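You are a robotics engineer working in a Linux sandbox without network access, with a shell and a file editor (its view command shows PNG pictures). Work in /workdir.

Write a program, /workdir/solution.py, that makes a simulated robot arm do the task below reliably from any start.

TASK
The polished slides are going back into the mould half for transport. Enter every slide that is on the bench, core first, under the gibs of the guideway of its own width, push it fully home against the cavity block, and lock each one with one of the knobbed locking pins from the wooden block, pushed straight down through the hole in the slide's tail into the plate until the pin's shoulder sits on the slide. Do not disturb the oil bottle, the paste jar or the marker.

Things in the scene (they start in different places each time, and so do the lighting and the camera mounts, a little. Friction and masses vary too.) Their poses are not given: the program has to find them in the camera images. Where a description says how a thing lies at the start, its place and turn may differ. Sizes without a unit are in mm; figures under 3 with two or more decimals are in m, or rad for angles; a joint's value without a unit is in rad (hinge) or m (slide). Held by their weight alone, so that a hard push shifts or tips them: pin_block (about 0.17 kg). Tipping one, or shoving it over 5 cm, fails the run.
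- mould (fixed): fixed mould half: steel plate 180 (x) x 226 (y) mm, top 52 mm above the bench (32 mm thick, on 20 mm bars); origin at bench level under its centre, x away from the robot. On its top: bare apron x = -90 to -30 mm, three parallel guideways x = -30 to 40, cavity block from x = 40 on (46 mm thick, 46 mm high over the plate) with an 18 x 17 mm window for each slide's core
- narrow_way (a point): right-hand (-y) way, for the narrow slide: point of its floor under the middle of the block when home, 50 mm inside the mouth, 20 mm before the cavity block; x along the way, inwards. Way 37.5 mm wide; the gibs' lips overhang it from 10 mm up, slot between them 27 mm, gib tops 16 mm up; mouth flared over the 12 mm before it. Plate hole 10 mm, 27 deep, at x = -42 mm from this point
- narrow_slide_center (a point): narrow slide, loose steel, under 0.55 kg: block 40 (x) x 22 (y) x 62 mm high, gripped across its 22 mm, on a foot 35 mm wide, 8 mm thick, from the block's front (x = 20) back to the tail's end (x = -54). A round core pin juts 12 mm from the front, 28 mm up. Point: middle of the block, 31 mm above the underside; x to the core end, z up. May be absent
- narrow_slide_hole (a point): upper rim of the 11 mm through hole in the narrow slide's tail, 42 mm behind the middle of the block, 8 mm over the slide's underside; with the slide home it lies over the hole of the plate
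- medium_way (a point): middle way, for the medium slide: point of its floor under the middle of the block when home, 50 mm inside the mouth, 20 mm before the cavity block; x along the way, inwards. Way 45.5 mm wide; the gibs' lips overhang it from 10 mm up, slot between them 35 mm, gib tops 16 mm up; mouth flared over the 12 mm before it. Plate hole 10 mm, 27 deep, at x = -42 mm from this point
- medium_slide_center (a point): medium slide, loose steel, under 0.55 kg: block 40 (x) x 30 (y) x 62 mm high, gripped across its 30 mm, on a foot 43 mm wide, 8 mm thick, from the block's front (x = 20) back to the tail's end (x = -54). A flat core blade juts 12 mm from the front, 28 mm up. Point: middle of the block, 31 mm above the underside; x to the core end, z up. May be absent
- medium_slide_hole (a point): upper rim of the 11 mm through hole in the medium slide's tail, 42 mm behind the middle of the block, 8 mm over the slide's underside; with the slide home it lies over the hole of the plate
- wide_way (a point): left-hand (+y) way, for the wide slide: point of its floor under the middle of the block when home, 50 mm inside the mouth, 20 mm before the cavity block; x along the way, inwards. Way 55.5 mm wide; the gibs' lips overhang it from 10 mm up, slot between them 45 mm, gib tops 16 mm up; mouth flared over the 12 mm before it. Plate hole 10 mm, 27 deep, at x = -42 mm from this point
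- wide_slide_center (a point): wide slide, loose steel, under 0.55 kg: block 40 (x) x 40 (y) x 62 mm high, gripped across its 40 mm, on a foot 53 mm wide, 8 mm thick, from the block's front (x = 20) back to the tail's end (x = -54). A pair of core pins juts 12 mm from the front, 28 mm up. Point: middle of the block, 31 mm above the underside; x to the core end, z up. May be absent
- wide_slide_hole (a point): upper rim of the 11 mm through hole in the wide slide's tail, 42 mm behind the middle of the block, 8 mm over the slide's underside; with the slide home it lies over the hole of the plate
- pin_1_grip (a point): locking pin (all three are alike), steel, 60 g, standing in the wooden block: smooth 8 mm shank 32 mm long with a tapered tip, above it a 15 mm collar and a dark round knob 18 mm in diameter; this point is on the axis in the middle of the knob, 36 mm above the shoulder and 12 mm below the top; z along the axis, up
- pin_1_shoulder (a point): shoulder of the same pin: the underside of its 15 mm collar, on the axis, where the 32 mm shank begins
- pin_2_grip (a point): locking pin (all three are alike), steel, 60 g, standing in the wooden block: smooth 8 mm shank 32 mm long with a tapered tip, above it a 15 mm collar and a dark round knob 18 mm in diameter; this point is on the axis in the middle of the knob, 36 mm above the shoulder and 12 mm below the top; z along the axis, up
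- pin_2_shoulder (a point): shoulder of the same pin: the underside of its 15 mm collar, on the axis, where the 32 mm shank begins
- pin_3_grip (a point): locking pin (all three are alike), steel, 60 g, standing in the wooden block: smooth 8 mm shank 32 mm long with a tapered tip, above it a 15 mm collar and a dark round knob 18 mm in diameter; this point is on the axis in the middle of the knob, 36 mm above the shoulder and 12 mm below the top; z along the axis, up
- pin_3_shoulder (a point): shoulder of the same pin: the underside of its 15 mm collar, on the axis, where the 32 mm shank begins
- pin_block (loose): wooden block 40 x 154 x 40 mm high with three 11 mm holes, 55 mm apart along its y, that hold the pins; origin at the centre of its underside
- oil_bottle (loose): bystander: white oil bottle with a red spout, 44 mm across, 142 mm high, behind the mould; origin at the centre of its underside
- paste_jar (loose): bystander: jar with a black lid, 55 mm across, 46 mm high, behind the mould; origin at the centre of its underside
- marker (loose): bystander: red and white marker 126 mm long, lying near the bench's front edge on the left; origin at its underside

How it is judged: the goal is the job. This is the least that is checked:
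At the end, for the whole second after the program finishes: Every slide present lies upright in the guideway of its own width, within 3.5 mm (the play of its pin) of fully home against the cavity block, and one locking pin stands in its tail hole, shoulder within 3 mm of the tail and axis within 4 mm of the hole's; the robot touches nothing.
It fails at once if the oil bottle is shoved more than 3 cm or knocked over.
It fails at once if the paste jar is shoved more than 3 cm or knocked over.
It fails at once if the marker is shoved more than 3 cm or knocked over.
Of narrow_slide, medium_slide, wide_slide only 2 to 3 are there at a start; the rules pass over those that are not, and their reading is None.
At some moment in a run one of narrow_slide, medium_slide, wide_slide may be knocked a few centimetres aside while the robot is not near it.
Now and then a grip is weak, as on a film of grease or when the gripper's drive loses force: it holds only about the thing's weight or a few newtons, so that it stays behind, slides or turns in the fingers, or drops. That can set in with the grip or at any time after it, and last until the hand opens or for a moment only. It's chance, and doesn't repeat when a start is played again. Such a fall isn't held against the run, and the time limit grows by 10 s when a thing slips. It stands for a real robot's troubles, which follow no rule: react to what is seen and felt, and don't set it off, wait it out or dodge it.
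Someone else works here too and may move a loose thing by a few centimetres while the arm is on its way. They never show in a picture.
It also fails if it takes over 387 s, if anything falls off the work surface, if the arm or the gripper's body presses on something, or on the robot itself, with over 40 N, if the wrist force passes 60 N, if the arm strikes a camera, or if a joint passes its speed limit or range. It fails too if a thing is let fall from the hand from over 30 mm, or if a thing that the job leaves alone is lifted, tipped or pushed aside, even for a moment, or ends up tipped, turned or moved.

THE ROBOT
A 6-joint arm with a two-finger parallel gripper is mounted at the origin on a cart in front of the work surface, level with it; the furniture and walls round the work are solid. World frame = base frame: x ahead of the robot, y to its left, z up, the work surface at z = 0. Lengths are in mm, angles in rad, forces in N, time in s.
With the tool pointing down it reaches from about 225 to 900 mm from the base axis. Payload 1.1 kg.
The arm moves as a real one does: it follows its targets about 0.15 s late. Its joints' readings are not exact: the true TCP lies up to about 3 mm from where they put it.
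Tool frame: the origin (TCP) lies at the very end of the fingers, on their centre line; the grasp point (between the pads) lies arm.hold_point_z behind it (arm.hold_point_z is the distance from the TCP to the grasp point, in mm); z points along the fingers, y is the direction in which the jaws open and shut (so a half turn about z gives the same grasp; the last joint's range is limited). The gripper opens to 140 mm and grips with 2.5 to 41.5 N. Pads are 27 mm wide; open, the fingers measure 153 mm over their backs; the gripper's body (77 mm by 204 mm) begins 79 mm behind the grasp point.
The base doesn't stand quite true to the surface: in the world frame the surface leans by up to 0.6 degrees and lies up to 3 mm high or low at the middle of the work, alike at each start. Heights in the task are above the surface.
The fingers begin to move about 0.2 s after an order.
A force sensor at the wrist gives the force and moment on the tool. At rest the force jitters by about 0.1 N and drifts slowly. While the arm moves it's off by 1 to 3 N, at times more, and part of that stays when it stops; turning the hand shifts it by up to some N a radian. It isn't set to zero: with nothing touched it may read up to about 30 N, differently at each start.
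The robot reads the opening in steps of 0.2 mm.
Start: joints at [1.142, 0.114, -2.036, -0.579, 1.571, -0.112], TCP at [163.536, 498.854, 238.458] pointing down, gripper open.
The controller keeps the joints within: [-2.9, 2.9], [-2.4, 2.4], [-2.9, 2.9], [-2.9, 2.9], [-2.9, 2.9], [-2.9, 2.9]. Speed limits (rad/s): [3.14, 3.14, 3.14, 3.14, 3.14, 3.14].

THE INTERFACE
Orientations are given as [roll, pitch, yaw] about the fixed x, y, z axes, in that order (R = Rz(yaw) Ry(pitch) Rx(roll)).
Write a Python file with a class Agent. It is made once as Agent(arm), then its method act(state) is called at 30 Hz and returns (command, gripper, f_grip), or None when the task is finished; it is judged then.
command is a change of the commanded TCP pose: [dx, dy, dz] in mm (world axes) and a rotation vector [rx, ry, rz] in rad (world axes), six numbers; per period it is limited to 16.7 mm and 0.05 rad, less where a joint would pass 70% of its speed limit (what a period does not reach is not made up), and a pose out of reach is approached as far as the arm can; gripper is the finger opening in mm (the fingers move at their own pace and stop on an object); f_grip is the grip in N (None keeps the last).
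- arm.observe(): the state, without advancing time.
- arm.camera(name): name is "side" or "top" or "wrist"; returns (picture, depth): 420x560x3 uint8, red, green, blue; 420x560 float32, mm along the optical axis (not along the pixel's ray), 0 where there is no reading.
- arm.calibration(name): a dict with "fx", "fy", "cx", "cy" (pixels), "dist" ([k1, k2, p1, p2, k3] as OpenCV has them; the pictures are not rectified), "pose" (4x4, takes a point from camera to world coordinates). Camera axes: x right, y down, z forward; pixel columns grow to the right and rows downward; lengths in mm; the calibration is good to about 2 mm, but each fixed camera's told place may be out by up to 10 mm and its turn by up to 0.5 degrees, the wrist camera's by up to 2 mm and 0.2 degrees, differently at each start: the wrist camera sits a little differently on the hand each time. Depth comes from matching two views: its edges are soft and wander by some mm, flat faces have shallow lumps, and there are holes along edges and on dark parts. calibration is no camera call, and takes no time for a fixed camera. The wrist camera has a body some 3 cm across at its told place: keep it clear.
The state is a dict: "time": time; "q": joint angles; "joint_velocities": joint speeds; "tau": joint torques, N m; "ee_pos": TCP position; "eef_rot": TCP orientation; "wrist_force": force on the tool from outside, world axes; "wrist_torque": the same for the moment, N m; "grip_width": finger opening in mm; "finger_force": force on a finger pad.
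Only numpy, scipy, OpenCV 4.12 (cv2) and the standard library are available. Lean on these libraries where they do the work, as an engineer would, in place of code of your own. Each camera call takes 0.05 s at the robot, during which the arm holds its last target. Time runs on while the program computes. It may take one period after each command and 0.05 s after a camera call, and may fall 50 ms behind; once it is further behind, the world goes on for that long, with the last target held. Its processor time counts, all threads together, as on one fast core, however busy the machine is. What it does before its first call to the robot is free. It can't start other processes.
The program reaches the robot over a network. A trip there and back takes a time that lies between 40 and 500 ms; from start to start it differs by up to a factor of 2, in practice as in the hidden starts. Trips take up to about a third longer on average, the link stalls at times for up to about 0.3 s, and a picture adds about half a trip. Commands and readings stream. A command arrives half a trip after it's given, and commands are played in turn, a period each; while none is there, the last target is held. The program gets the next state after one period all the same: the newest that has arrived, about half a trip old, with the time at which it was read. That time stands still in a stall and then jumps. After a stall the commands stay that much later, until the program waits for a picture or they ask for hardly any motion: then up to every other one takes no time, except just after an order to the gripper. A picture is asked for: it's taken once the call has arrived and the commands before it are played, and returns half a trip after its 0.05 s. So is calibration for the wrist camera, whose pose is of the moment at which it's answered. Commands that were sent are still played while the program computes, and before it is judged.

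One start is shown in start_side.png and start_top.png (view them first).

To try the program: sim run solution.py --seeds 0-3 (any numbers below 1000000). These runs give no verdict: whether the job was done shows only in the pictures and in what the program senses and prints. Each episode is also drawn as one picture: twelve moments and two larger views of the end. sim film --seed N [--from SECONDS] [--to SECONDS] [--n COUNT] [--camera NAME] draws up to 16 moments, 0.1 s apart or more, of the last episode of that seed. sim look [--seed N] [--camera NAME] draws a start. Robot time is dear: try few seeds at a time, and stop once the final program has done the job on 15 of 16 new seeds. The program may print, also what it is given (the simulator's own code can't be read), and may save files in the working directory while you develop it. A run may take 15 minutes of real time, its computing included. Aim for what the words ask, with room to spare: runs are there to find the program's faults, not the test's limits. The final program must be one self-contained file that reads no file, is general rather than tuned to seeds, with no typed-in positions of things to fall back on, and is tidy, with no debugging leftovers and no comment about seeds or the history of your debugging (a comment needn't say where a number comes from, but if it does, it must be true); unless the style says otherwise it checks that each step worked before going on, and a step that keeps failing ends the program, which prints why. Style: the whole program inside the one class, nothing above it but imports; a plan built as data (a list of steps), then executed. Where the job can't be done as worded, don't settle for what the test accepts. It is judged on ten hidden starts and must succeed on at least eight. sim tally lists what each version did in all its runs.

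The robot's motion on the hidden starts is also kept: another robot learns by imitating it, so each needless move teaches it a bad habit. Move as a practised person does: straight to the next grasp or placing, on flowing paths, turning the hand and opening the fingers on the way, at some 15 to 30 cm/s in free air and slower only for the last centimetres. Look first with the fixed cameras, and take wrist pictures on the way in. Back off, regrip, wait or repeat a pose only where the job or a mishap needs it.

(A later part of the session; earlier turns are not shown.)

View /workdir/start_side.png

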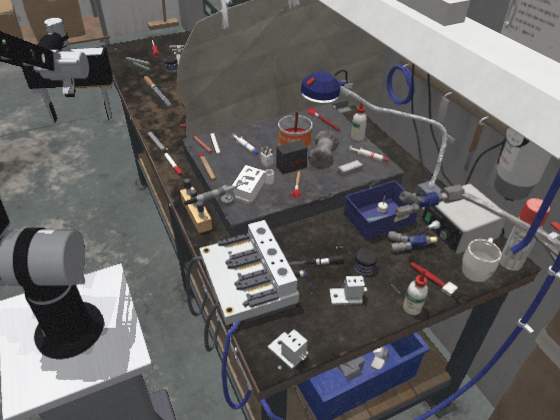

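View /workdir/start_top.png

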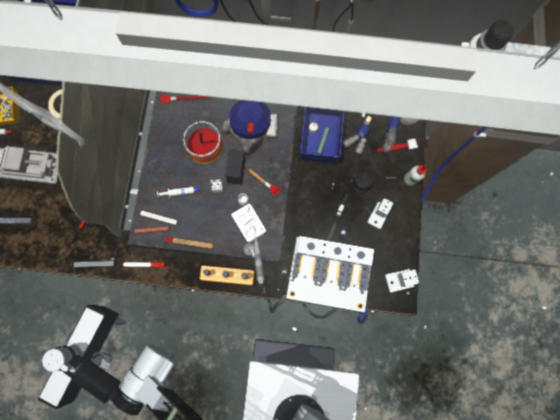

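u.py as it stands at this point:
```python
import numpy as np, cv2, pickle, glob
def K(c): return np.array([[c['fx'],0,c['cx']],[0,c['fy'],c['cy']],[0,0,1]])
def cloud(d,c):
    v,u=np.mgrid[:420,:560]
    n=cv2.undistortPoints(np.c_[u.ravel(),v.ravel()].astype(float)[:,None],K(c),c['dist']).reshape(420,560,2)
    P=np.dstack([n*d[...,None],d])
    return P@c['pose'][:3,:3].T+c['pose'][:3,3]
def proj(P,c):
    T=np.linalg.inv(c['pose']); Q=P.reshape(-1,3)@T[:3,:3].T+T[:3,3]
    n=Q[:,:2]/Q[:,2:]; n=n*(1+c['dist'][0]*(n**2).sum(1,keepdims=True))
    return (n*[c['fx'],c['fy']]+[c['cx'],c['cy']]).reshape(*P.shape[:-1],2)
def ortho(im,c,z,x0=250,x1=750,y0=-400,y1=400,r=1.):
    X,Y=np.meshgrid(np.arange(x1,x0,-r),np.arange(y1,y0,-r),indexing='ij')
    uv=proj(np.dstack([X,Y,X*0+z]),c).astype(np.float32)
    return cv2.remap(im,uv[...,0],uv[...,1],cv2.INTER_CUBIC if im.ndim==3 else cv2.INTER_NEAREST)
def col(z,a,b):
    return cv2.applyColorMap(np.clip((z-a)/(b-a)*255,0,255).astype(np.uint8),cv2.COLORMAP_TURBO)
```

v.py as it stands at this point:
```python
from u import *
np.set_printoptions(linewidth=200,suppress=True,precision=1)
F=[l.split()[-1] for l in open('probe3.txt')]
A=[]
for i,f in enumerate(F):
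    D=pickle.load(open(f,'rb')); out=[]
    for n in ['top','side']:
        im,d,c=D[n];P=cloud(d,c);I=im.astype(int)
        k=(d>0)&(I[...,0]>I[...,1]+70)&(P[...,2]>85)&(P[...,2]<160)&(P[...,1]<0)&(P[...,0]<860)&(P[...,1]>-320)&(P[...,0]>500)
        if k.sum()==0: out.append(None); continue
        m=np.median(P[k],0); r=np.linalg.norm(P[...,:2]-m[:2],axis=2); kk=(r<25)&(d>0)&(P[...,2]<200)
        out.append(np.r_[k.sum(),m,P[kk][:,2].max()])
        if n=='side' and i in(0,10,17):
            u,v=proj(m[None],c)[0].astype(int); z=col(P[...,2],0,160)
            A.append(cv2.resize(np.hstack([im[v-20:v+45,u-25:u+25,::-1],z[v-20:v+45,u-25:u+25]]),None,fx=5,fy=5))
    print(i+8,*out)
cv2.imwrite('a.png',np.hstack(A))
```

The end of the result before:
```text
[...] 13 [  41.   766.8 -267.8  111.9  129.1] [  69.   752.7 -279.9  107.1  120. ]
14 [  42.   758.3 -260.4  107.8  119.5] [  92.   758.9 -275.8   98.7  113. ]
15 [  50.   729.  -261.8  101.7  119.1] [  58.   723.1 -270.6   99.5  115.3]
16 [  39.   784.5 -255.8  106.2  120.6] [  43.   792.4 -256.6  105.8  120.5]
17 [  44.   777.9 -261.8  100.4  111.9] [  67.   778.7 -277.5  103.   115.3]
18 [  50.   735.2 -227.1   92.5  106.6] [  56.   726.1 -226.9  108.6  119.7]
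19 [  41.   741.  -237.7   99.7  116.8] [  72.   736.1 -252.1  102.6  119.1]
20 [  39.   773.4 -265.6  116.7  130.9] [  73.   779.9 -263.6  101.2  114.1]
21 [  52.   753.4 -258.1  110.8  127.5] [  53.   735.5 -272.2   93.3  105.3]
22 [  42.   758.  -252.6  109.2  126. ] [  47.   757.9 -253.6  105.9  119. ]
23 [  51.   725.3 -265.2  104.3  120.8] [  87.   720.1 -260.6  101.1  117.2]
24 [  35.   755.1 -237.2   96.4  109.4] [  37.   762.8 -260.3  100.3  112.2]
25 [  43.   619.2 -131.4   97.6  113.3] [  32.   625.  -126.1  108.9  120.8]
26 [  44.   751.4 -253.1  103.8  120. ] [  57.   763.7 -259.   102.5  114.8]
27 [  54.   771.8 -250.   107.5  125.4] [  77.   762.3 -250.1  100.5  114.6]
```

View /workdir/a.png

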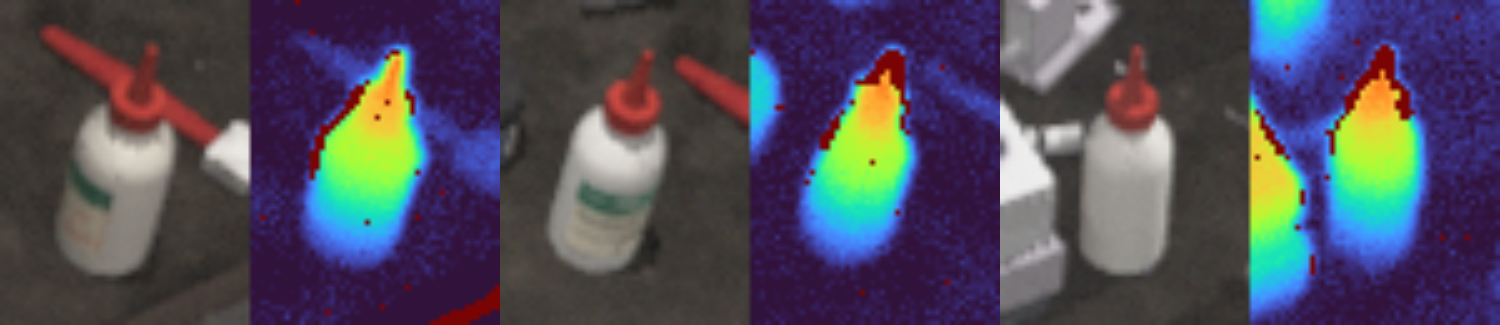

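```bash
cd /workdir; cat > solution.py <<'E'
import itertools
from types import SimpleNamespace

import cv2
import numpy as np
from scipy import ndimage
from scipy.optimize import least_squares
from scipy.spatial.transform import Rotation


class Agent:
    """Enters the slides into their guideways and locks each one with a pin.

    The top camera gives a rough survey, from which a list of steps is built. Each step
    is a generator of commands. Before a grasp or an insertion the wrist camera measures
    the target and the held thing in one picture, so that calibration errors cancel.

    Poses are 4x4 matrices. The hand frame is the tool frame turned over: origin at the
    TCP, z up along the fingers, x towards the camera. A slide's frame lies on its
    underside below the middle of the block, a pin's at its shoulder. Units: mm, rad, N.
    """

    class Mishap(Exception):
        """A step did not work out."""

    # Robot
    RATE = 30
    FAST, TURN_RATE = 260.0, 1.3
    SHOULDER_OFFSET, WRIST_LENGTH, ROLL_LIMIT = 58.7, 280.0, 2.85
    BUMP_FORCE = 18.0
    FLIP = np.diag([1.0, -1.0, -1.0, 1.0])

    # Mould: block width of each slide and y of its way
    WIDTH = {"narrow": 22.0, "medium": 30.0, "wide": 40.0}
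    WAY_Y = {"narrow": -73.5, "medium": -6.4, "wide": 70.9}
    PLATE_Z, HOME_X, ENTRY_X = 52.0, 20.0, -65.0

    # Slides and pins
    SLIDE_HEIGHT, SLIDE_GRIP = 62.0, 30.0
    TAIL_HOLE = (-42.0, 0.0, 8.0)
    KNOB_WIDTH, KNOB_TOP, SHANK, PIN_GRIP = 18.0, 48.0, 32.0, 15.0
    PIN_BLOCK_HEIGHT, BOTTLE_HEIGHT = 40.0, 142.0

    TRIES = 4

    def __init__(self, arm):
        self.arm = arm
        self.state = None
        self.target = None
        self.opening, self.grip = 140.0, self.SLIDE_GRIP
        self.held = None
        self.rays = {}
        self.slide_models = {kind: self.slide_model(kind) for kind in self.WIDTH}
        self.mould_shape = self.mould_model()
        self.pin_shape = self.pin_model()
        self.program = self.run()

    def act(self, state):
        self.state = state
        command = next(self.program, None)
        return None if command is None else (command, self.opening, self.grip)

    # ------------------------------------------------------------------ plan

    def run(self):
        self.target = self.coordinates(self.hand())
        try:
            self.survey()
            for step, slide in self.make_plan():
                yield from self.execute(step, slide)
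            print("All slides are home and locked.")
        except self.Mishap as mishap:
            print("Stopped:", mishap)

    def make_plan(self):
        here = self.target[:2]
        slides = sorted(self.slides, key=lambda s: np.linalg.norm(s.pose[:2, 3] - here))
        return ([(self.enter_slide, s) for s in slides]
                + [(self.lock_slide, s) for s in slides]
                + [(self.leave, None)])

    def execute(self, step, slide):
        for _ in range(self.TRIES):
            try:
                yield from step(slide)
                return
            except self.Mishap as mishap:
                reason = f"{step.__name__}: {mishap}"
                print(f"{self.state['time']:.1f} s, {reason}")
                raise
        raise self.Mishap(f"{reason} ({self.TRIES} tries)")

    # ------------------------------------------------------------------ steps

    def enter_slide(self, slide):
        if self.held is None:
            yield from self.fetch_slide(slide)
        yield from self.push_home(slide)

    def fetch_slide(self, slide):
        hover = slide.pose @ self.frame(z=self.SLIDE_HEIGHT + 35)
        yield from self.travel(hover, opening=64.0)
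        shot = yield from self.look()
        self.locate_slide(shot, slide)
        width = self.WIDTH[slide.kind]
        grasp, opening = self.choose_slide_grasp(shot, slide)
        self.opening = opening
        above = grasp @ self.frame(z=self.SLIDE_HEIGHT + 10 - self.height_in(slide.pose, grasp))
        yield from self.move([(above, 150), (grasp, 110)])
        yield from self.close(width, self.SLIDE_GRIP)
        self.take(slide, self.slide_models[slide.kind], width)

    def push_home(self, slide):
        lift = 0.7
        entry = self.way(slide.kind, self.ENTRY_X)
        yield from self.travel(self.hand_for(entry @ self.frame(z=28)))
        shot = yield from self.look()
        self.locate_mould(shot)
        self.locate_held_slide(shot)

        def at(x, z=lift):
            return self.hand_for(self.way(slide.kind, x) @ self.frame(z=z))

        yield from self.move([(at(self.ENTRY_X, 12), 120), (at(self.ENTRY_X), 50)], blend=0.25)
        yield from self.move([(at(-42), 70), (at(-25), 35), (at(self.HOME_X - 6), 80),
                              (at(self.HOME_X + 0.3), 20)], blend=0.25)
        shot = yield from self.look()
        self.locate_mould(shot)
        self.locate_held_slide(shot)
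        slide.pose = shot.hand @ self.held.pose
        print("home", self.vector(np.linalg.inv(self.way(slide.kind)) @ slide.pose).round(3))
        yield from self.release(self.WIDTH[slide.kind] + 18)

    def lock_slide(self, slide):
        if self.held is None:
            yield from self.fetch_pin()
        yield from self.push_pin(slide)

    def fetch_pin(self):
        pin = min(self.pins, key=lambda p: np.linalg.norm(p.pose[:2, 3] - self.target[:2]))
        grasp = self.choose_pin_grasp(pin, self.obstacles())
        yield from self.travel(grasp @ self.frame(z=50), opening=40.0)
        shot = yield from self.look()
        self.locate_pins(shot)
        grasp = self.choose_pin_grasp(pin, self.obstacles())
        yield from self.move([(grasp @ self.frame(z=28), 150), (grasp, 90)])
        yield from self.close(self.KNOB_WIDTH, self.PIN_GRIP)
        self.take(pin, self.pin_shape, self.KNOB_WIDTH)
        self.pins.remove(pin)

    def push_pin(self, slide):
        def at(height):
            seat = slide.pose @ self.frame(*self.TAIL_HOLE)
            return self.hand_for(seat @ self.frame(z=height))

        self.held.pose = self.frame(*self.held.pose[:3, 3])
        yield from self.travel(at(self.SHANK + 14))
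        shot = yield from self.look()
        self.locate_mould(shot)
        pose, _ = self.refine(shot, self.slide_models[slide.kind], self.way(slide.kind), (3, 2, 1, .01, .01, .03))
        print("slide", self.vector(np.linalg.inv(self.way(slide.kind)) @ pose).round(3))
        slide.pose = self.way(slide.kind)
        self.locate_held_pin(shot)
        yield from self.move([(at(self.SHANK + 4), 60), (at(self.SHANK - 14), 25), (at(5), 60), (at(0), 20)], blend=0.25)
        shot = yield from self.look()
        self.locate_held_pin(shot)
        yield from self.release(40.0)

    def leave(self, _):
        yield from self.travel(self.way("medium", -30) @ self.frame(z=130))
        shot = yield from self.look()

    # ------------------------------------------------------------------ grasps

    def choose_slide_grasp(self, shot, slide):
        """The deepest, most upright grasp of the block that keeps the hand clear."""
        width = self.WIDTH[slide.kind]
        points = np.vstack([self.seen_around(shot, slide), self.clutter[self.clutter[:, 2] > 104]])
        options = []
        for pitch, depth, gap in itertools.product((0, -.2, .2, -.4, .4), (28, 22, 17), (24, 14)):
            grasp = slide.pose @ self.frame(z=self.SLIDE_HEIGHT - depth + 10, pitch=pitch) @ self.frame(z=-10)
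            room = self.clearance(grasp, width + gap, points)
            options.append((min(room, 12) - 12 * abs(pitch) + .2 * depth + .1 * gap, room, grasp, width + gap))
            if room >= 12 and len(options) == 1:
                break
        _, room, grasp, opening = max(options, key=lambda option: option[0])
        print("grasp", slide.kind, round(room, 1), opening, self.vector(np.linalg.inv(slide.pose) @ grasp).round(2))
        return grasp, opening

    def choose_pin_grasp(self, pin, points):
        """The grasp of the knob that keeps the hand clear with the least turning."""
        points = points[np.linalg.norm(points[:, :2] - pin.pose[:2, 3], axis=1) > 25]
        points = points[points[:, 2] > pin.pose[2, 3] + 55]
        options = []
        for turn in np.linspace(-np.pi / 2, np.pi / 2, 9):
            grasp = self.mould @ self.frame(yaw=turn)
            grasp[:3, 3] = self.apply(pin.pose, (0, 0, self.KNOB_TOP - 19))
            options.append((min(self.clearance(grasp, 40.0, points), 12) - 2 * abs(turn), grasp))
        return max(options, key=lambda option: option[0])[1]

    @staticmethod
    def hand_boxes(opening):
        """Fingers, their carriages and the body, as (low corner, high corner)."""
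        half = opening / 2
        return np.array([[(-14, half, 0), (14, half + 9, 70)], [(-14, -half - 9, 0), (14, -half, 70)],
                         [(-14, -half - 48, 70), (14, half + 48, 90)], [(-39, -102, 90), (39, 102, 170)]])

    def clearance(self, hand, opening, points):
        """Distance from the hand to the nearest points; negative if they are inside it."""
        local = self.apply(np.linalg.inv(hand), points)
        local = local[np.abs(local[:, :2]).max(axis=1) < 130]
        if len(local) < 3:
            return np.inf
        distance = np.min([self.box_distance(local, box) for box in self.hand_boxes(opening)], axis=0)
        return np.partition(distance, 2)[2]

    def close(self, width, force):
        self.opening, self.grip = 0.0, force
        yield from self.until_fingers_rest(self.state["grip_width"])
        print("closed", width, self.state["grip_width"], self.state["finger_force"])
        if abs(self.state["grip_width"] - width) > 3:
            raise self.Mishap(f"the fingers closed to {self.state['grip_width']:.1f} mm, not {width:.0f}")

    def until_fingers_rest(self, start):
        readings = []
        for _ in range(3 * self.RATE):
            yield np.zeros(6)
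            readings.append((self.state["time"], self.state["grip_width"]))
            recent = [w for t, w in readings if t > self.state["time"] - 0.11]
            earlier = [w for t, w in readings if t <= self.state["time"] - 0.11]
            if earlier and abs(earlier[-1] - start) > 1 and np.ptp(recent + earlier[-1:]) < 0.3:
                return

    def take(self, thing, model, width):
        self.held = SimpleNamespace(thing=thing, model=model, width=width,
                                    pose=np.linalg.inv(self.hand()) @ thing.pose)

    def release(self, opening):
        width, self.held, self.opening = self.state["grip_width"], None, opening
        for _ in range(3 * self.RATE):
            yield np.zeros(6)
            if self.state["grip_width"] > width + 2:
                return
        raise self.Mishap("the fingers do not open")

    def hand_for(self, pose):
        """The hand pose that puts the held thing at this pose."""
        return pose @ np.linalg.inv(self.held.pose)

    # ------------------------------------------------------------------ motion

    def hand(self):
        return self.frame(*self.state["ee_pos"], *self.state["eef_rot"]) @ self.FLIP

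    def base_angle(self, hand):
        x, y, _ = self.apply(hand, (0, 0, self.WRIST_LENGTH))
        return np.arctan2(y, x) - np.arcsin(self.SHOULDER_OFFSET / np.hypot(x, y))

    def coordinates(self, hand):
        """Position and angles of the hand, with the yaw kept within the last joint's range."""
        result, base = self.vector(hand), self.base_angle(hand)
        result[5] = base + np.clip(self.wrap(result[5] - base), -self.ROLL_LIMIT, self.ROLL_LIMIT)
        return result

    def command(self, goal):
        turn = self.frame(*goal)[:3, :3] @ self.frame(*self.target)[:3, :3].T
        step = np.r_[goal[:3] - self.target[:3], Rotation.from_matrix(turn).as_rotvec()]
        self.target = goal
        return step

    def move(self, legs, blend=0.35, force_limit=None, opening=None):
        """Follow (pose, speed) legs with rounded corners; stop at a bump or a lost grip."""
        points, times = [self.target], [0.0]
        for pose, speed in legs:
            point = self.coordinates(pose) if pose.ndim == 2 else pose
            change = point - points[-1]
            duration = max(np.linalg.norm(change[:3]) / speed, np.linalg.norm(change[3:]) / self.TURN_RATE)
            points.append(point)
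            times.append(times[-1] + duration + 1e-6)
        window = np.hanning(round(blend * self.RATE) + 4)[1:-1]
        ticks = np.arange(2 - len(window), times[-1] * self.RATE + len(window)) / self.RATE
        path = np.column_stack([np.convolve(np.interp(ticks, times, axis), window / window.sum(), "valid")
                                for axis in np.transpose(points)])
        unloaded = self.state["wrist_force"].copy()
        for i, point in enumerate(path):
            if opening is not None and i >= times[1] * self.RATE + len(window):
                self.opening = opening
            yield self.command(point)
            force = np.linalg.norm(self.state["wrist_force"] - unloaded)
            if force > (force_limit or self.BUMP_FORCE):
                yield from self.give_way()
                raise self.Mishap(f"bumped into something with {force:.0f} N")
            if self.held and self.state["grip_width"] < self.held.width - 4:
                raise self.Mishap("the grip was lost")

    def give_way(self):
        """Take the commanded pose back to where the arm is."""
        start, goal = self.target, self.coordinates(self.hand())
        change = goal - start
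        count = int(max(np.linalg.norm(change[:3]) / 12, np.linalg.norm(change[3:]) / .04)) + 1
        for point in np.linspace(start, goal, count + 1)[1:]:
            yield self.command(point)

    def travel(self, hand, opening=None):
        """Go to a pose on the lowest arc that clears everything on the bench."""
        start, goal = self.target, self.coordinates(hand)
        share = np.linspace(0, 1, 21)
        path = start + share[:, None] * (goal - start)
        points = self.obstacles()
        floor = np.array([self.lowest_height(point, points, max(self.opening, opening or 0)) for point in path])
        path[:, 2] = np.maximum(path[:, 2], floor)
        for i, j in itertools.combinations(range(len(path)), 2):
            path[i:j + 1, 2] = np.maximum(path[i:j + 1, 2], np.linspace(path[i, 2], path[j, 2], j - i + 1))
        legs = [(path[0], 200)] + [(point, self.FAST) for point in path[1:]] + [(goal, 180)]
        yield from self.move(legs, blend=0.4, opening=opening)

    def lowest_height(self, point, obstacles, opening):
        """The least TCP height at which hand and load pass over the obstacles here."""
        x, y, _, roll, pitch, yaw = point
        local = self.apply(np.linalg.inv(self.frame(x, y, yaw=yaw)), obstacles)
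        local = local[np.abs(local[:, :2]).max(axis=1) < 190]
        tilt = self.frame(roll=roll, pitch=pitch)
        parts = [(tilt, box) for box in self.hand_boxes(self.held.width if self.held else opening)]
        parts.append((tilt, np.array([(-14, -20, 0), (14, 20, 70)])))
        if self.held:
            parts.append((tilt @ self.held.pose, self.held.model.bounds))
        height = 0.0
        for pose, box in parts:
            corners = self.apply(pose, self.corners(box))
            low, high = corners.min(axis=0), corners.max(axis=0)
            below = np.all((local[:, :2] > low[:2] - 16) & (local[:, :2] < high[:2] + 16), axis=1)
            height = max(height, local[below, 2].max(initial=0.0) + 16 - low[2])
        return height

    def settle(self):
        for _ in range(2 * self.RATE):
            yield np.zeros(6)
            near = np.linalg.norm(self.state["ee_pos"] - self.target[:3]) < 4
            if near and np.abs(self.state["joint_velocities"]).max() < 0.02:
                return

    def look(self):
        """Come to rest and take a wrist picture."""
        yield from self.settle()
        picture, depth = self.arm.camera("wrist")
        self.state = self.arm.observe()
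        hand = self.hand()
        self.target = self.coordinates(hand)
        shot = self.make_shot("wrist", picture, depth, {**self.wrist, "pose": hand @ self.hand_eye})
        shot.hand = hand
        return shot

    # ------------------------------------------------------------------ survey

    def survey(self):
        """Find mould, slides, pins and obstacles roughly with the top camera."""
        self.wrist = self.arm.calibration("wrist")
        self.hand_eye = np.linalg.inv(self.hand()) @ self.wrist["pose"]
        shot = self.make_shot("top", *self.arm.camera("top"), self.arm.calibration("top"))
        x, y, z = np.moveaxis(shot.cloud, -1, 0)
        zone = shot.valid & (np.hypot(x, y) > 280) & (np.hypot(x, y) < 900) & (x > 0) & (z < 220)
        level = np.median(z[zone & (np.abs(z) < 20)])
        shot.cloud[..., 2] -= level
        shot.pose[2, 3] -= level
        shot.valid = zone
        self.mould, self.mould_is_rough = self.find_mould(shot), True
        self.pin_block = self.find_pin_block(shot)
        self.pins = [SimpleNamespace(pose=self.pin_block @ self.frame(y=y, z=self.PIN_BLOCK_HEIGHT))
                     for y in (-55, 0, 55)]
        self.slides = self.find_slides(shot)
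        if not self.slides:
            raise self.Mishap("no slide was found on the bench")
        self.clutter = self.find_clutter(shot)

    def blobs(self, shot, mask):
        """Connected regions, each with its centre, sizes and the direction of its long side."""
        labels, _ = ndimage.label(ndimage.binary_opening(ndimage.binary_closing(mask & shot.valid)))
        for i, window in enumerate(ndimage.find_objects(labels), 1):
            inside = (labels[window] == i) & shot.valid[window]
            points = shot.cloud[window][inside]
            if len(points) >= 20:
                centre, sizes, angle = cv2.minAreaRect(points[:, :2].astype(np.float32))
                yield SimpleNamespace(
                    centre=np.array(centre), short=min(sizes), long=max(sizes), points=points,
                    angle=np.radians(angle) + (np.pi / 2 if sizes[1] > sizes[0] else 0))

    def find_mould(self, shot):
        z = shot.cloud[..., 2]
        bright = shot.picture.min(axis=2) > 70
        for blob in self.blobs(shot, (z > 86) & (z < 112) & ndimage.binary_closing(bright, iterations=3)):
            if 195 < blob.long < 240 and 35 < blob.short < 65:
                return self.frame(*blob.centre, yaw=blob.angle % np.pi - np.pi / 2) @ self.frame(x=-63)
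        raise self.Mishap("the mould was not found")

    def find_pin_block(self, shot):
        z = shot.cloud[..., 2]
        red, _, blue = np.moveaxis(shot.picture.astype(float), -1, 0)
        wood = ndimage.binary_closing(red > 1.25 * blue + 15, iterations=2)
        found = [blob for blob in self.blobs(shot, wood & (z > 25) & (z < 58))
                 if 120 < blob.long < 175 and 28 < blob.short < 58]
        if not found:
            raise self.Mishap("the pin block was not found")
        blob = max(found, key=lambda blob: len(blob.points))
        return self.frame(*blob.centre, yaw=blob.angle % np.pi - np.pi / 2)

    def find_slides(self, shot):
        z = shot.cloud[..., 2]
        steel = ndimage.binary_closing(shot.picture.min(axis=2) > 85)
        on_mould = self.box_distance(self.apply(np.linalg.inv(self.mould), shot.cloud),
                                     self.mould_shape.bounds) < 5
        found = []
        for blob in self.blobs(shot, (z > 44) & steel & ~on_mould):
            if not (28 < blob.long < 62 and 52 < np.percentile(blob.points[:, 2], 70) < 70):
                continue
            if np.linalg.norm(blob.centre - self.pin_block[:2, 3]) > 95:
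                found.append(self.match_outline(shot, blob.centre, on_mould))
        best = sorted(found, key=lambda slide: -slide.score)
        return [slide for slide in best if slide.score > 0.6][:len(self.WIDTH)]

    def match_outline(self, shot, centre, ignore):
        """The kind and yaw of the slide whose outline fits the bright patch at this place."""
        zoom, half, slack = 2, 24, 4
        middle = self.project(shot, np.r_[centre, 30.0]).round()

        def patch(image):
            return cv2.resize(cv2.getRectSubPix(image.astype(np.float32), (2 * half, 2 * half), tuple(middle)),
                              None, fx=zoom, fy=zoom)

        seen = patch(np.clip(shot.picture.min(axis=2), 60, 120) * ~ignore + 60 * ignore)
        best = SimpleNamespace(score=-1.0)
        for yaw in np.arange(0, 2 * np.pi, 0.1):
            pose = self.frame(*centre, yaw=yaw)
            for kind, model in self.slide_models.items():
                drawn = np.zeros(seen.shape, np.uint8)
                pixels = (self.project(shot, self.apply(pose, model.corners)) - middle + half) * zoom - 0.5
                for box in (16 * pixels).astype(np.int32):
                    cv2.fillConvexPoly(drawn, cv2.convexHull(box), 1, shift=4)
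                template = drawn[slack:-slack, slack:-slack].astype(np.float32)
                score = cv2.matchTemplate(seen, template, cv2.TM_CCOEFF_NORMED).max()
                if score > best.score:
                    best = SimpleNamespace(score=score, kind=kind, pose=pose)
        return best

    def find_clutter(self, shot):
        """Points of everything that stays put, with the bottle's thin spout at full height."""
        red, green, _ = np.moveaxis(shot.picture.astype(int), -1, 0)
        cloud = shot.cloud.copy()
        cloud[(red > green + 60) & (cloud[..., 2] > 92) & (cloud[..., 2] < self.BOTTLE_HEIGHT), 2] = self.BOTTLE_HEIGHT
        points = cloud[shot.valid & (cloud[..., 2] > 20)]
        modelled = [(self.mould, self.mould_shape.bounds)]
        modelled += [(slide.pose, self.slide_models[slide.kind].bounds) for slide in self.slides]
        for pose, box in modelled:
            points = points[self.box_distance(self.apply(np.linalg.inv(pose), points), box) > 12]
        return self.thin(points, 5.0)

    def obstacles(self):
        carried = self.held.thing if self.held else None
        parts = [self.clutter, self.apply(self.mould, self.mould_shape.points)]
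        parts += [self.apply(s.pose, self.slide_models[s.kind].points[::4]) for s in self.slides if s is not carried]
        parts += [self.apply(pin.pose, self.pin_shape.points[::4]) for pin in self.pins]
        return np.vstack(parts)

    # ------------------------------------------------------------------ close looks

    def way(self, kind, x=HOME_X):
        return self.mould @ self.frame(x, self.WAY_Y[kind], self.PLATE_Z)

    def bench_plane(self, shot):
        """A frame on the bench top below the hand."""
        points = shot.cloud[::5, ::5][shot.valid[::5, ::5]] - np.r_[shot.hand[:2, 3], 0]
        points = points[np.abs(points[:, 2]) < 12]
        if len(points) < 100:
            raise self.Mishap("the bench is not in view")
        basis = np.c_[points[:, :2], np.ones(len(points))]
        fit = least_squares(lambda p: basis @ p - points[:, 2], [0, 0, np.median(points[:, 2])],
                            loss="cauchy", f_scale=0.7, x_scale="jac").x
        return self.frame(*shot.hand[:2, 3], fit[2], roll=fit[1], pitch=-fit[0])

    def locate_slide(self, shot, slide):
        """Find the upright slide nearest to where this one is thought to be."""
        bench = self.bench_plane(shot)
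        height = self.apply(np.linalg.inv(bench), shot.cloud)[..., 2]
        steel = ndimage.binary_closing(shot.picture.min(axis=2) > 60, iterations=2)
        tops = [blob for blob in self.blobs(shot, np.abs(height - self.SLIDE_HEIGHT) < 3)
                if 34 < blob.long < 50 and 17 < blob.short < 47]
        if not tops:
            raise self.Mishap("the slide is not in view")
        top = min(tops, key=lambda blob: np.linalg.norm(blob.centre - slide.pose[:2, 3]))
        x, y, _ = self.apply(np.linalg.inv(bench), np.r_[top.centre, np.median(top.points[:, 2])])
        guesses = bench @ self.frames([x], [y], [0], [0], [0], top.angle + np.arange(4) * np.pi / 2)
        matches = {kind: self.search(shot, model, guesses) for kind, model in self.slide_models.items()}
        slide.kind = min(self.WIDTH, key=lambda kind: abs(self.WIDTH[kind] + 0.7 - top.short))
        pose, _ = self.refine(shot, self.slide_models[slide.kind], matches[slide.kind][0], (2, 2, .3, .001, .001, .05))
        print("slide", slide.kind, round(top.short, 1), self.vector(np.linalg.inv(slide.pose) @ pose).round(3))
        slide.pose = pose

    def seen_around(self, shot, slide):
        """What the wrist camera sees standing round a slide, without the slide and the hand."""
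        points = shot.cloud[::3, ::3][shot.valid[::3, ::3]]
        local = self.apply(np.linalg.inv(slide.pose), points)
        apart = self.box_distance(local, self.slide_models[slide.kind].bounds) > 5
        in_hand = self.apply(np.linalg.inv(shot.hand), points)
        fingers = np.min([self.box_distance(in_hand, box) for box in self.hand_boxes(self.state["grip_width"])], axis=0)
        return points[apart & (local[:, 2] > 15) & (fingers > 25)]

    def locate_mould(self, shot):
        rough = self.mould
        if self.mould_is_rough:
            shifts = np.arange(-21, 22, 3)
            start = self.mould.copy()
            start[2, 3] = self.bench_plane(shot)[2, 3]
            guesses = start @ self.frames(shifts, shifts, [0], [0], [0], [-.025, 0, .025])
            self.mould, _ = self.search(shot, self.mould_shape, guesses, tolerance=4.0)
            self.mould, _ = self.refine(shot, self.mould_shape, self.mould, (4, 4, 3, .02, .02, .03), reach=5)
        pose, fit = self.refine(shot, self.mould_shape, self.mould, (3, 3, 3, .004, .004, .01))
        print("mould", self.vector(pose).round(4), fit)
        if fit.dots < 5:
            self.mould = rough
            raise self.Mishap("the mould's screws are not where they should be")
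        self.mould = pose
        if self.mould_is_rough:
            self.mould_is_rough = False
            shift = pose[:3, 3] - rough[:3, 3]
            self.clutter = self.clutter + shift
            for thing in self.pins + [s for s in self.slides if s is not self.held.thing]:
                thing.pose[:3, 3] += shift

    def locate_held_slide(self, shot):
        pose, fit = self.refine(shot, self.held.model, shot.hand @ self.held.pose, (2, 2, 2, .005, .02, .02), reach=4)
        pose = np.linalg.inv(shot.hand) @ pose
        print("held", self.vector(self.held.pose).round(3), self.vector(pose).round(3), fit)
        self.held.pose = pose

    def locate_pins(self, shot):
        z = shot.cloud[..., 2] - self.pins[0].pose[2, 3] - self.KNOB_TOP
        tops = []
        for blob in self.blobs(shot, np.abs(z) < 6):
            top = blob.points[blob.points[:, 2] > np.percentile(blob.points[:, 2], 70) - 1.5]
            if 14 < blob.short and blob.long < 25:
                tops.append(top.mean(axis=0))
        for pin in self.pins:
            top = min(tops, key=lambda top: np.linalg.norm(top[:2] - pin.pose[:2, 3]))
            pose = self.mould.copy()
            pose[:3, 3] = top - self.KNOB_TOP * pose[:3, 2]
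            print("pin", (pose[:3, 3] - pin.pose[:3, 3]).round(1))
            if np.linalg.norm(pose[:2, 3] - pin.pose[:2, 3]) < 27:
                pin.pose = pose

    def locate_held_pin(self, shot):
        pose, fit = self.refine(shot, self.pin_shape, shot.hand @ self.held.pose, (1, 1, 2, .002, .01, .001))
        pose = np.linalg.inv(shot.hand) @ pose
        print("held pin", self.vector(self.held.pose).round(3), self.vector(pose).round(3), fit)

    # ------------------------------------------------------------------ model fitting

    def make_shot(self, name, picture, depth, calibration):
        focal = np.array([calibration["fx"], calibration["fy"]])
        centre = np.array([calibration["cx"], calibration["cy"]])
        matrix = np.vstack([np.c_[np.diag(focal), centre], [0, 0, 1]])
        if name not in self.rays:
            pixels = np.dstack(np.meshgrid(np.arange(depth.shape[1]), np.arange(depth.shape[0]))).astype(np.float32)
            rays = cv2.undistortPoints(pixels.reshape(-1, 1, 2), matrix, calibration["dist"])
            self.rays[name] = np.dstack([rays.reshape(pixels.shape), np.ones(depth.shape, np.float32)])
        pose = np.array(calibration["pose"])
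        return SimpleNamespace(
            picture=picture, shade=np.log(picture.mean(axis=2, dtype=np.float32) + 10), depth=depth,
            valid=depth > 0, cloud=cv2.transform(self.rays[name] * depth[..., None], pose[:3]),
            pose=pose, focal=focal, centre=centre, radial=calibration["dist"][[0, 1, 4]])

    def project(self, shot, points, with_depth=False):
        local = (points - shot.pose[:3, 3]) @ shot.pose[:3, :3]
        plane = local[..., :2] / local[..., 2:]
        r2 = np.minimum(plane[..., :1] ** 2 + plane[..., 1:] ** 2, 1.0)
        k1, k2, k3 = shot.radial
        pixels = plane * (1 + r2 * (k1 + r2 * (k2 + r2 * k3))) * shot.focal + shot.centre
        return (pixels, local[..., 2]) if with_depth else pixels

    def sample(self, shot, points):
        """Pixel of each point, and how far behind it the seen surface lies (nan: unseen)."""
        pixels, depth = self.project(shot, points, with_depth=True)
        column, row = np.moveaxis(np.rint(pixels).astype(int), -1, 0)
        inside = (row >= 0) & (row < shot.depth.shape[0]) & (column >= 0) & (column < shot.depth.shape[1])
        row, column = row * inside, column * inside
        seen = shot.depth[row, column]
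        return (row, column), np.where(inside & (seen > 0), seen - depth, np.nan)

    def search(self, shot, model, guesses, tolerance=2.5):
        """The guess at which most of the model's surface is seen and least is seen through."""
        points = model.points[::max(1, len(guesses) * len(model.points) // 400000)]
        _, behind = self.sample(shot, points @ np.swapaxes(guesses[:, :3, :3], 1, 2) + guesses[:, None, :3, 3])
        score = np.nansum(np.exp(-(behind / tolerance) ** 2) - 1.5 * (behind > 2 * tolerance), axis=1)
        return guesses[np.argmax(score)], score.max() * len(model.points) / len(points)

    def find_dots(self, shot, model, pose, reach):
        """The model's dark round marks that show in the picture, and their pixels."""
        marks, pixels, step = [], [], 0.4
        for *centre, radius in model.dots:
            if not abs(self.sample(shot, self.apply(pose, centre))[1]) < 8:
                continue
            inner, extra = int((radius + 1.5) / step), int(reach / step)
            y, x = np.mgrid[-inner - extra:inner + extra + 1, -inner - extra:inner + extra + 1] * step
            grid = self.project(shot, self.apply(pose, np.dstack([x, y, 0 * x]) + centre))
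            patch = cv2.remap(shot.shade, grid.astype(np.float32), None, cv2.INTER_LINEAR)
            disc = np.clip(np.hypot(x, y) - radius + 0.5, 0, 1)[extra:-extra, extra:-extra]
            match = cv2.matchTemplate(patch, disc.astype(np.float32), cv2.TM_CCOEFF_NORMED)
            _, score, _, (j, i) = cv2.minMaxLoc(match)
            if score > 0.72 and 0 < min(i, j) and max(i, j) < 2 * extra:
                peak = [k + (a - c) / (2 * (a - 2 * b + c) - 1e-9)
                        for k, (a, b, c) in ((j, match[i, j - 1:j + 2]), (i, match[i - 1:i + 2, j]))]
                marks.append(centre)
                pixels.append(self.project(shot, self.apply(pose, np.r_[np.subtract(peak, extra) * step, 0] + centre)))
        return np.reshape(marks, (-1, 3)), np.reshape(pixels, (-1, 2))

    def refine(self, shot, model, pose, spread, reach=3):
        """Fit a pose to the marks and the depth; spread says how far each coordinate may be out."""
        marks, pixels = self.find_dots(shot, model, pose, reach)
        change, fitted = np.zeros(6), pose
        for gate in (6.0, 2.5):
            points = self.apply(fitted, model.points)
            index, behind = self.sample(shot, points)
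            view = shot.pose[:3, 3] - points
            facing = np.sum(view * (model.normals @ fitted[:3, :3].T), axis=1) / np.linalg.norm(view, axis=1)
            used = (np.abs(behind) < gate) & (facing > 0.2)
            seen, surface, normals = shot.cloud[index][used], model.points[used], model.normals[used]

            def residuals(change):
                trial = pose @ self.frame(*change)
                off_surface = np.sum(((seen - trial[:3, 3]) @ trial[:3, :3] - surface) * normals, axis=1)
                off_mark = self.project(shot, self.apply(trial, marks)) - pixels
                return np.r_[off_surface / 1.0, off_mark.ravel() / 0.3, change / spread]

            change = least_squares(residuals, change, loss="soft_l1", x_scale=spread, ftol=1e-4).x
            fitted = pose @ self.frame(*change)
        errors = np.linalg.norm(self.project(shot, self.apply(fitted, marks)) - pixels, axis=1)
        return fitted, SimpleNamespace(dots=int(np.sum(errors < 1.5)), seen=int(used.sum()),
                                       through=int(np.sum(behind > 6)))

    # ------------------------------------------------------------------ shapes

    def slide_model(self, kind):
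        half = self.WIDTH[kind] / 2
        boxes = [[(-20, -half, 8), (20, half, self.SLIDE_HEIGHT)], [(-54, -half - 6.5, 0), (20, half + 6.5, 8)],
                 [(20, -4, 25), (32, 4, 31)]]
        return self.box_model(boxes, 3.5, 1.5, [(x, 0, self.SLIDE_HEIGHT, 2.7) for x in (-14.3, 14.3)])

    def mould_model(self):
        boxes = [[(-90, -113, 20), (90, 113, self.PLATE_Z)], [(40, -106, self.PLATE_Z), (86, 106, 98)]]
        dots = [(x, y, 98.2, 4.5) for x in (52, 74) for y in (-40.4, 32.7)]
        dots += [(-76.4, y, 52.4, 6.3) for y in (-99.5, 99.5)]
        for kind, side in itertools.product(self.WIDTH, (-1, 1)):
            y = self.WAY_Y[kind] + side * (self.WIDTH[kind] / 2 + 9.2)
            boxes.append([(-30, y - 5.5, self.PLATE_Z), (40, y + 5.5, 68)])
            dots += [(x, y, 68.2, 3.1) for x in (-20, 5, 30)]
        return self.box_model(boxes, 6.0, 3.0, dots, faces=[(2, 1)])

    def box_model(self, boxes, spacing, inset, dots, faces=tuple(itertools.product(range(3), range(2)))):
        """Points and normals on the outer faces of a set of boxes."""
        boxes, points, normals = np.array(boxes, float), [], []
        for box, (axis, side) in itertools.product(boxes, faces):
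            ticks = [np.linspace(low + inset, high - inset, int((high - low - 2 * inset) / spacing) + 2)
                     for low, high in box.T]
            ticks[axis] = [box[side, axis]]
            face = np.array(list(itertools.product(*ticks)))
            normal = np.eye(3)[axis] * (2 * side - 1)
            face = face[np.all([self.box_distance(face + 2 * normal, other) > 1.5 for other in boxes], axis=0)]
            points.append(face)
            normals.append(np.tile(normal, (len(face), 1)))
        order = np.random.default_rng(0).permutation(sum(map(len, points)))
        return SimpleNamespace(points=np.vstack(points)[order], normals=np.vstack(normals)[order], dots=dots,
                               corners=np.array([self.corners(box) for box in boxes]),
                               bounds=np.array([boxes[:, 0].min(axis=0), boxes[:, 1].max(axis=0)]))

    def pin_model(self):
        radius, points, normals = self.KNOB_WIDTH / 2, [], []
        for r, low, high in ((4, -27, -2), (7.5, 1, 5), (radius, 25, 46)):
            for angle, z in itertools.product(np.linspace(0, 2 * np.pi, int(3 * r), endpoint=False), np.arange(low, high, 2.0)):
                points.append((r * np.cos(angle), r * np.sin(angle), z))
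                normals.append((np.cos(angle), np.sin(angle), 0))
        for x, y in itertools.product(np.arange(-7.5, 8, 1.5), repeat=2):
            if np.hypot(x, y) < radius - 1.5:
                points.append((x, y, self.KNOB_TOP))
                normals.append((0, 0, 1))
        return SimpleNamespace(points=np.array(points), normals=np.array(normals), dots=[],
                               bounds=np.array([(-radius, -radius, -self.SHANK), (radius, radius, self.KNOB_TOP)]))

    # ------------------------------------------------------------------ geometry

    @staticmethod
    def frame(x=0.0, y=0.0, z=0.0, roll=0.0, pitch=0.0, yaw=0.0):
        pose = np.eye(4)
        pose[:3, :3] = Rotation.from_euler("xyz", (roll, pitch, yaw)).as_matrix()
        pose[:3, 3] = x, y, z
        return pose

    @staticmethod
    def frames(*ranges):
        """A frame for every combination of the given x, y, z, roll, pitch and yaw."""
        grid = np.stack(np.meshgrid(*ranges), axis=-1).reshape(-1, 6)
        poses = np.tile(np.eye(4), (len(grid), 1, 1))
        poses[:, :3, :3] = Rotation.from_euler("xyz", grid[:, 3:]).as_matrix()
        poses[:, :3, 3] = grid[:, :3]
        return poses

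    @staticmethod
    def vector(pose):
        return np.r_[pose[:3, 3], Rotation.from_matrix(pose[:3, :3]).as_euler("xyz")]

    @staticmethod
    def apply(pose, points):
        return np.asarray(points) @ pose[:3, :3].T + pose[:3, 3]

    @staticmethod
    def height_in(frame, pose):
        return frame[:3, 2] @ (pose[:3, 3] - frame[:3, 3])

    @staticmethod
    def wrap(angle):
        return (angle + np.pi) % (2 * np.pi) - np.pi

    @staticmethod
    def corners(box):
        return np.array(list(itertools.product(*np.transpose(box))))

    @staticmethod
    def box_distance(points, box):
        outside = np.maximum(box[0] - points, points - box[1])
        return np.linalg.norm(np.maximum(outside, 0), axis=-1) + np.minimum(outside.max(axis=-1), 0)

    @staticmethod
    def thin(points, cell):
        """The highest point of every square cell."""
        points = points[np.argsort(-points[:, 2])]
        return points[np.unique(np.floor(points[:, :2] / cell) @ (1e4, 1), return_index=True)[1]]
E
cat > rec.py <<'E'


import pickle, time as _time
np.set_printoptions(suppress=True, linewidth=200)
_Base = Agent
class Agent(_Base):
    def __init__(s, arm):
        super().__init__(arm); s.LOG=[]; s.SH=[]; s.name='d/r%d.pk'%(_time.time()*1000%1e9); print(s.name)
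    def make_shot(s, name, picture, depth, cal):
        s.SH.append(dict(name=name, im=picture, d=depth, c=cal, st=s.state, hand=s.hand(), held=None if s.held is None else (s.held.width, s.held.pose.copy()),
                         mould=getattr(s,'mould',None), slides=[(x.kind,x.pose.copy()) for x in getattr(s,'slides',[])]))
        print('[%d] %.1f'%(len(s.SH)-1, s.state['time']), end=' ')
        return super().make_shot(name, picture, depth, cal)
    def act(s, st):
        try: r = super().act(st)
        except Exception:
            import traceback; print(traceback.format_exc()); r=None
        s.LOG.append(np.r_[st['time'], s.target, st['ee_pos'], st['wrist_force'], st['grip_width'], s.opening, st['finger_force'], st['q'], st['wrist_torque'], st['eef_rot']])
        if r is None or (len(s.LOG)%900==0 and False): pickle.dump((s.SH, np.array(s.LOG)), open('/workdir/'+s.name,'wb'))
        return r
E
cat > tsurvey.py <<'E'
from u import *
import time
from solution import Agent
np.set_printoptions(linewidth=200,suppress=True,precision=2)
class Arm:
    def __init__(s,D): s.D=D
    def camera(s,n): return s.D[n][:2]
    def calibration(s,n): return s.D['side' if n=='wrist' else n][2]
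F=[l.split()[-1] for l in open('probe3.txt')]; F+=[f for f in sorted(glob.glob('d/p*.pk')) if f not in F]
A=[]
for i,f in enumerate(F):
    D=pickle.load(open(f,'rb')); a=Agent(Arm(D)); a.state=D['st']; t=time.process_time()
    try: a.survey()
    except a.Mishap as e: print(i+8,e); continue
    print(i+8,round(time.process_time()-t,2),a.vector(a.mould)[[0,1,5]],a.vector(a.pin_block)[[0,1,5]],[(s.kind[0],round(float(s.score),2),*a.vector(s.pose)[[0,1,5]].round(1).tolist()) for s in a.slides],len(a.clutter))
E
python3 tsurvey.py
```

```text
8 2.22 [501.01 -12.04   0.1 ] [392.92 276.07   0.01] [('w', 0.95, 699.0, 27.4, 1.7), ('m', 0.94, 602.8, -191.2, 1.2)] 7629
9 3.27 [534.5  -27.82   0.06] [396.   265.79  -0.02] [('w', 0.94, 508.9, -211.4, -0.1), ('m', 0.94, 713.7, -9.3, 0.2), ('m', 0.86, 629.0, -276.4, -1.3)] 7569
10 5.1 [468.75 -44.27  -0.12] [388.18 265.38   0.09] [('m', 0.96, 657.4, 15.2, 0.3), ('n', 0.93, 496.3, -245.1, 1.8), ('w', 0.86, 609.7, -269.8, -1.6)] 7737
11 3.36 [408.64 -23.63  -0.12] [372.83 295.99  -0.08] [('m', 0.96, 413.0, -215.5, -0.7), ('w', 0.9, 531.3, -268.2, -3.1), ('n', 0.83, 585.6, -12.2, 0.7)] 7876
12 3.41 [500.44  -1.14  -0.09] [381.8  270.87  -0.04] [('n', 0.93, 571.3, -239.3, 1.4), ('m', 0.93, 423.5, -169.8, 0.0), ('w', 0.93, 704.3, 1.6, -0.1)] 7631
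13 4.84 [532.25  -7.04  -0.05] [384.41 271.11   0.04] [('n', 0.95, 616.1, -210.5, -2.1), ('w', 0.91, 440.0, -256.3, -3.1), ('w', 0.89, 675.5, 31.9, 1.6)] 7532
14 3.87 [ 495.17 -126.99    0.11] [385.97 289.78   0.07] [('w', 0.9, 686.7, -187.1, 0.0), ('n', 0.9, 680.9, 8.4, -0.3)] 7703
15 3.86 [517.07  -5.3   -0.14] [388.52 269.03  -0.03] [('w', 0.93, 541.0, -245.6, -3.0), ('n', 0.93, 410.7, -218.1, 3.0), ('m', 0.87, 685.5, -10.7, -0.3)] 7747
16 2.87 [480.64 -27.22  -0.06] [384.02 247.81   0.08] [('n', 0.95, 385.6, -243.7, 1.7), ('m', 0.94, 697.4, 26.7, 1.9), ('w', 0.93, 524.3, -263.2, 2.7)] 7908
17 2.01 [434.07 -49.87  -0.07] [376.49 281.52   0.03] [('w', 0.9, 602.6, -249.9, -2.7), ('m', 0.84, 447.4, -271.8, -2.7)] 7857
18 4.03 [510.99  -8.59  -0.1 ] [397.41 290.42   0.02] [('m', 0.96, 515.2, -220.2, 2.3), ('n', 0.94, 682.1, 26.0, 0.3)] 7666
19 4.83 [513.8    4.    -0.13] [392.3  297.6    0.02] [('n', 0.94, 460.2, -183.2, 0.5), ('w', 0.94, 650.8, -226.3, 0.7), ('m', 0.84, 657.2, 6.3, -1.9)] 7404
20 5.57 [447.09 -48.16   0.02] [384.26 246.3    0.12] [('w', 0.96, 628.3, 26.2, 1.6), ('n', 0.93, 658.6, -256.6, -1.7), ('m', 0.86, 434.3, -275.9, -0.9)] 7890
21 2.18 [529.66 -10.56  -0.12] [392.89 324.4    0.15] [('n', 0.91, 505.9, -224.9, 0.8), ('w', 0.85, 685.6, 1.6, -2.4)] 7548
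22 2.05 [590.96 -97.2    0.04] [381.73 310.85  -0.03] [('m', 0.95, 442.6, -172.2, -1.5), ('w', 0.9, 603.0, -268.9, 0.1)] 7755
23 3.18 [515.54 -24.78  -0.11] [388.57 293.54  -0.04] [('w', 0.97, 567.2, -244.3, 0.3), ('m', 0.97, 707.2, 3.0, 0.7)] 7747
24 3.22 [440.71 -13.42   0.02] [380.97 251.71   0.  ] [('n', 0.94, 431.5, -208.0, -1.7), ('m', 0.92, 701.4, 10.7, -1.2), ('w', 0.91, 568.8, -223.8, 0.8)] 7785
25 3.98 [484.97 -46.38  -0.01] [364.27 319.47  -0.03] [('w', 0.95, 488.4, -225.7, 1.9), ('m', 0.87, 683.1, -207.7, 1.3), ('n', 0.85, 650.2, -1.2, -2.7)] 7864
26 3.9 [499.42 -21.57   0.04] [381.8  287.05  -0.05] [('w', 0.95, 527.3, -185.6, 0.2), ('m', 0.94, 402.1, -244.9, -0.7), ('n', 0.87, 639.6, -6.4, -1.1)] 7760
27 3.13 [426.87 -29.4   -0.04] [395.53 285.24  -0.07] [('m', 0.94, 652.5, -247.8, -0.4), ('w', 0.86, 579.3, -32.9, -2.5), ('n', 0.77, 545.3, -183.3, -2.5)] 7670
28 5.87 [599.46 -56.81  -0.13] [396.63 296.3    0.05] [('m', 0.89, 483.3, -268.6, -2.9), ('n', 0.87, 588.3, -240.9, 1.9)] 7617
29 6.8 [497.34 -27.66  -0.12] [393.2  251.71   0.12] [('n', 0.96, 505.9, -227.9, -2.3), ('w', 0.95, 401.9, -198.2, 1.7), ('m', 0.9, 659.1, 10.5, -3.1)] 7623
30 4.8 [421.29 -38.15   0.03] [388.18 241.17  -0.03] [('w', 0.96, 476.2, -230.2, 0.2), ('m', 0.95, 652.1, 28.6, 1.3), ('n', 0.94, 685.5, -192.0, 0.4)] 7812
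31 4.92 [501.31   5.71   0.12] [371.42 299.5    0.01] [('n', 0.96, 682.8, 50.1, -0.4), ('m', 0.95, 592.7, -198.3, -1.2), ('w', 0.95, 461.9, -193.8, -2.4)] 7681
32 2.18 [ 427.44 -130.14   -0.03] [391.33 272.98  -0.02] [('w', 0.93, 583.1, 3.0, -2.2), ('m', 0.91, 572.6, -237.8, 2.5)] 7829
33 2.22 [521.24 -14.54  -0.05] [384.67 271.19  -0.12] [('w', 0.89, 542.1, -265.6, -1.9), ('n', 0.86, 688.7, 1.2, -1.8)] 7726
34 3.05 [517.98 -16.88  -0.12] [372.45 303.88  -0.07] [('w', 0.94, 700.6, 29.2, 0.9), ('m', 0.93, 643.6, -231.4, 1.2), ('n', 0.93, 522.1, -223.7, 0.8)] 7722
35 2.17 [515.93  -8.11  -0.07] [386.8  294.49   0.04] [('m', 0.93, 715.3, 43.5, 1.0), ('w', 0.93, 604.9, -201.6, 1.0)] 7654
```

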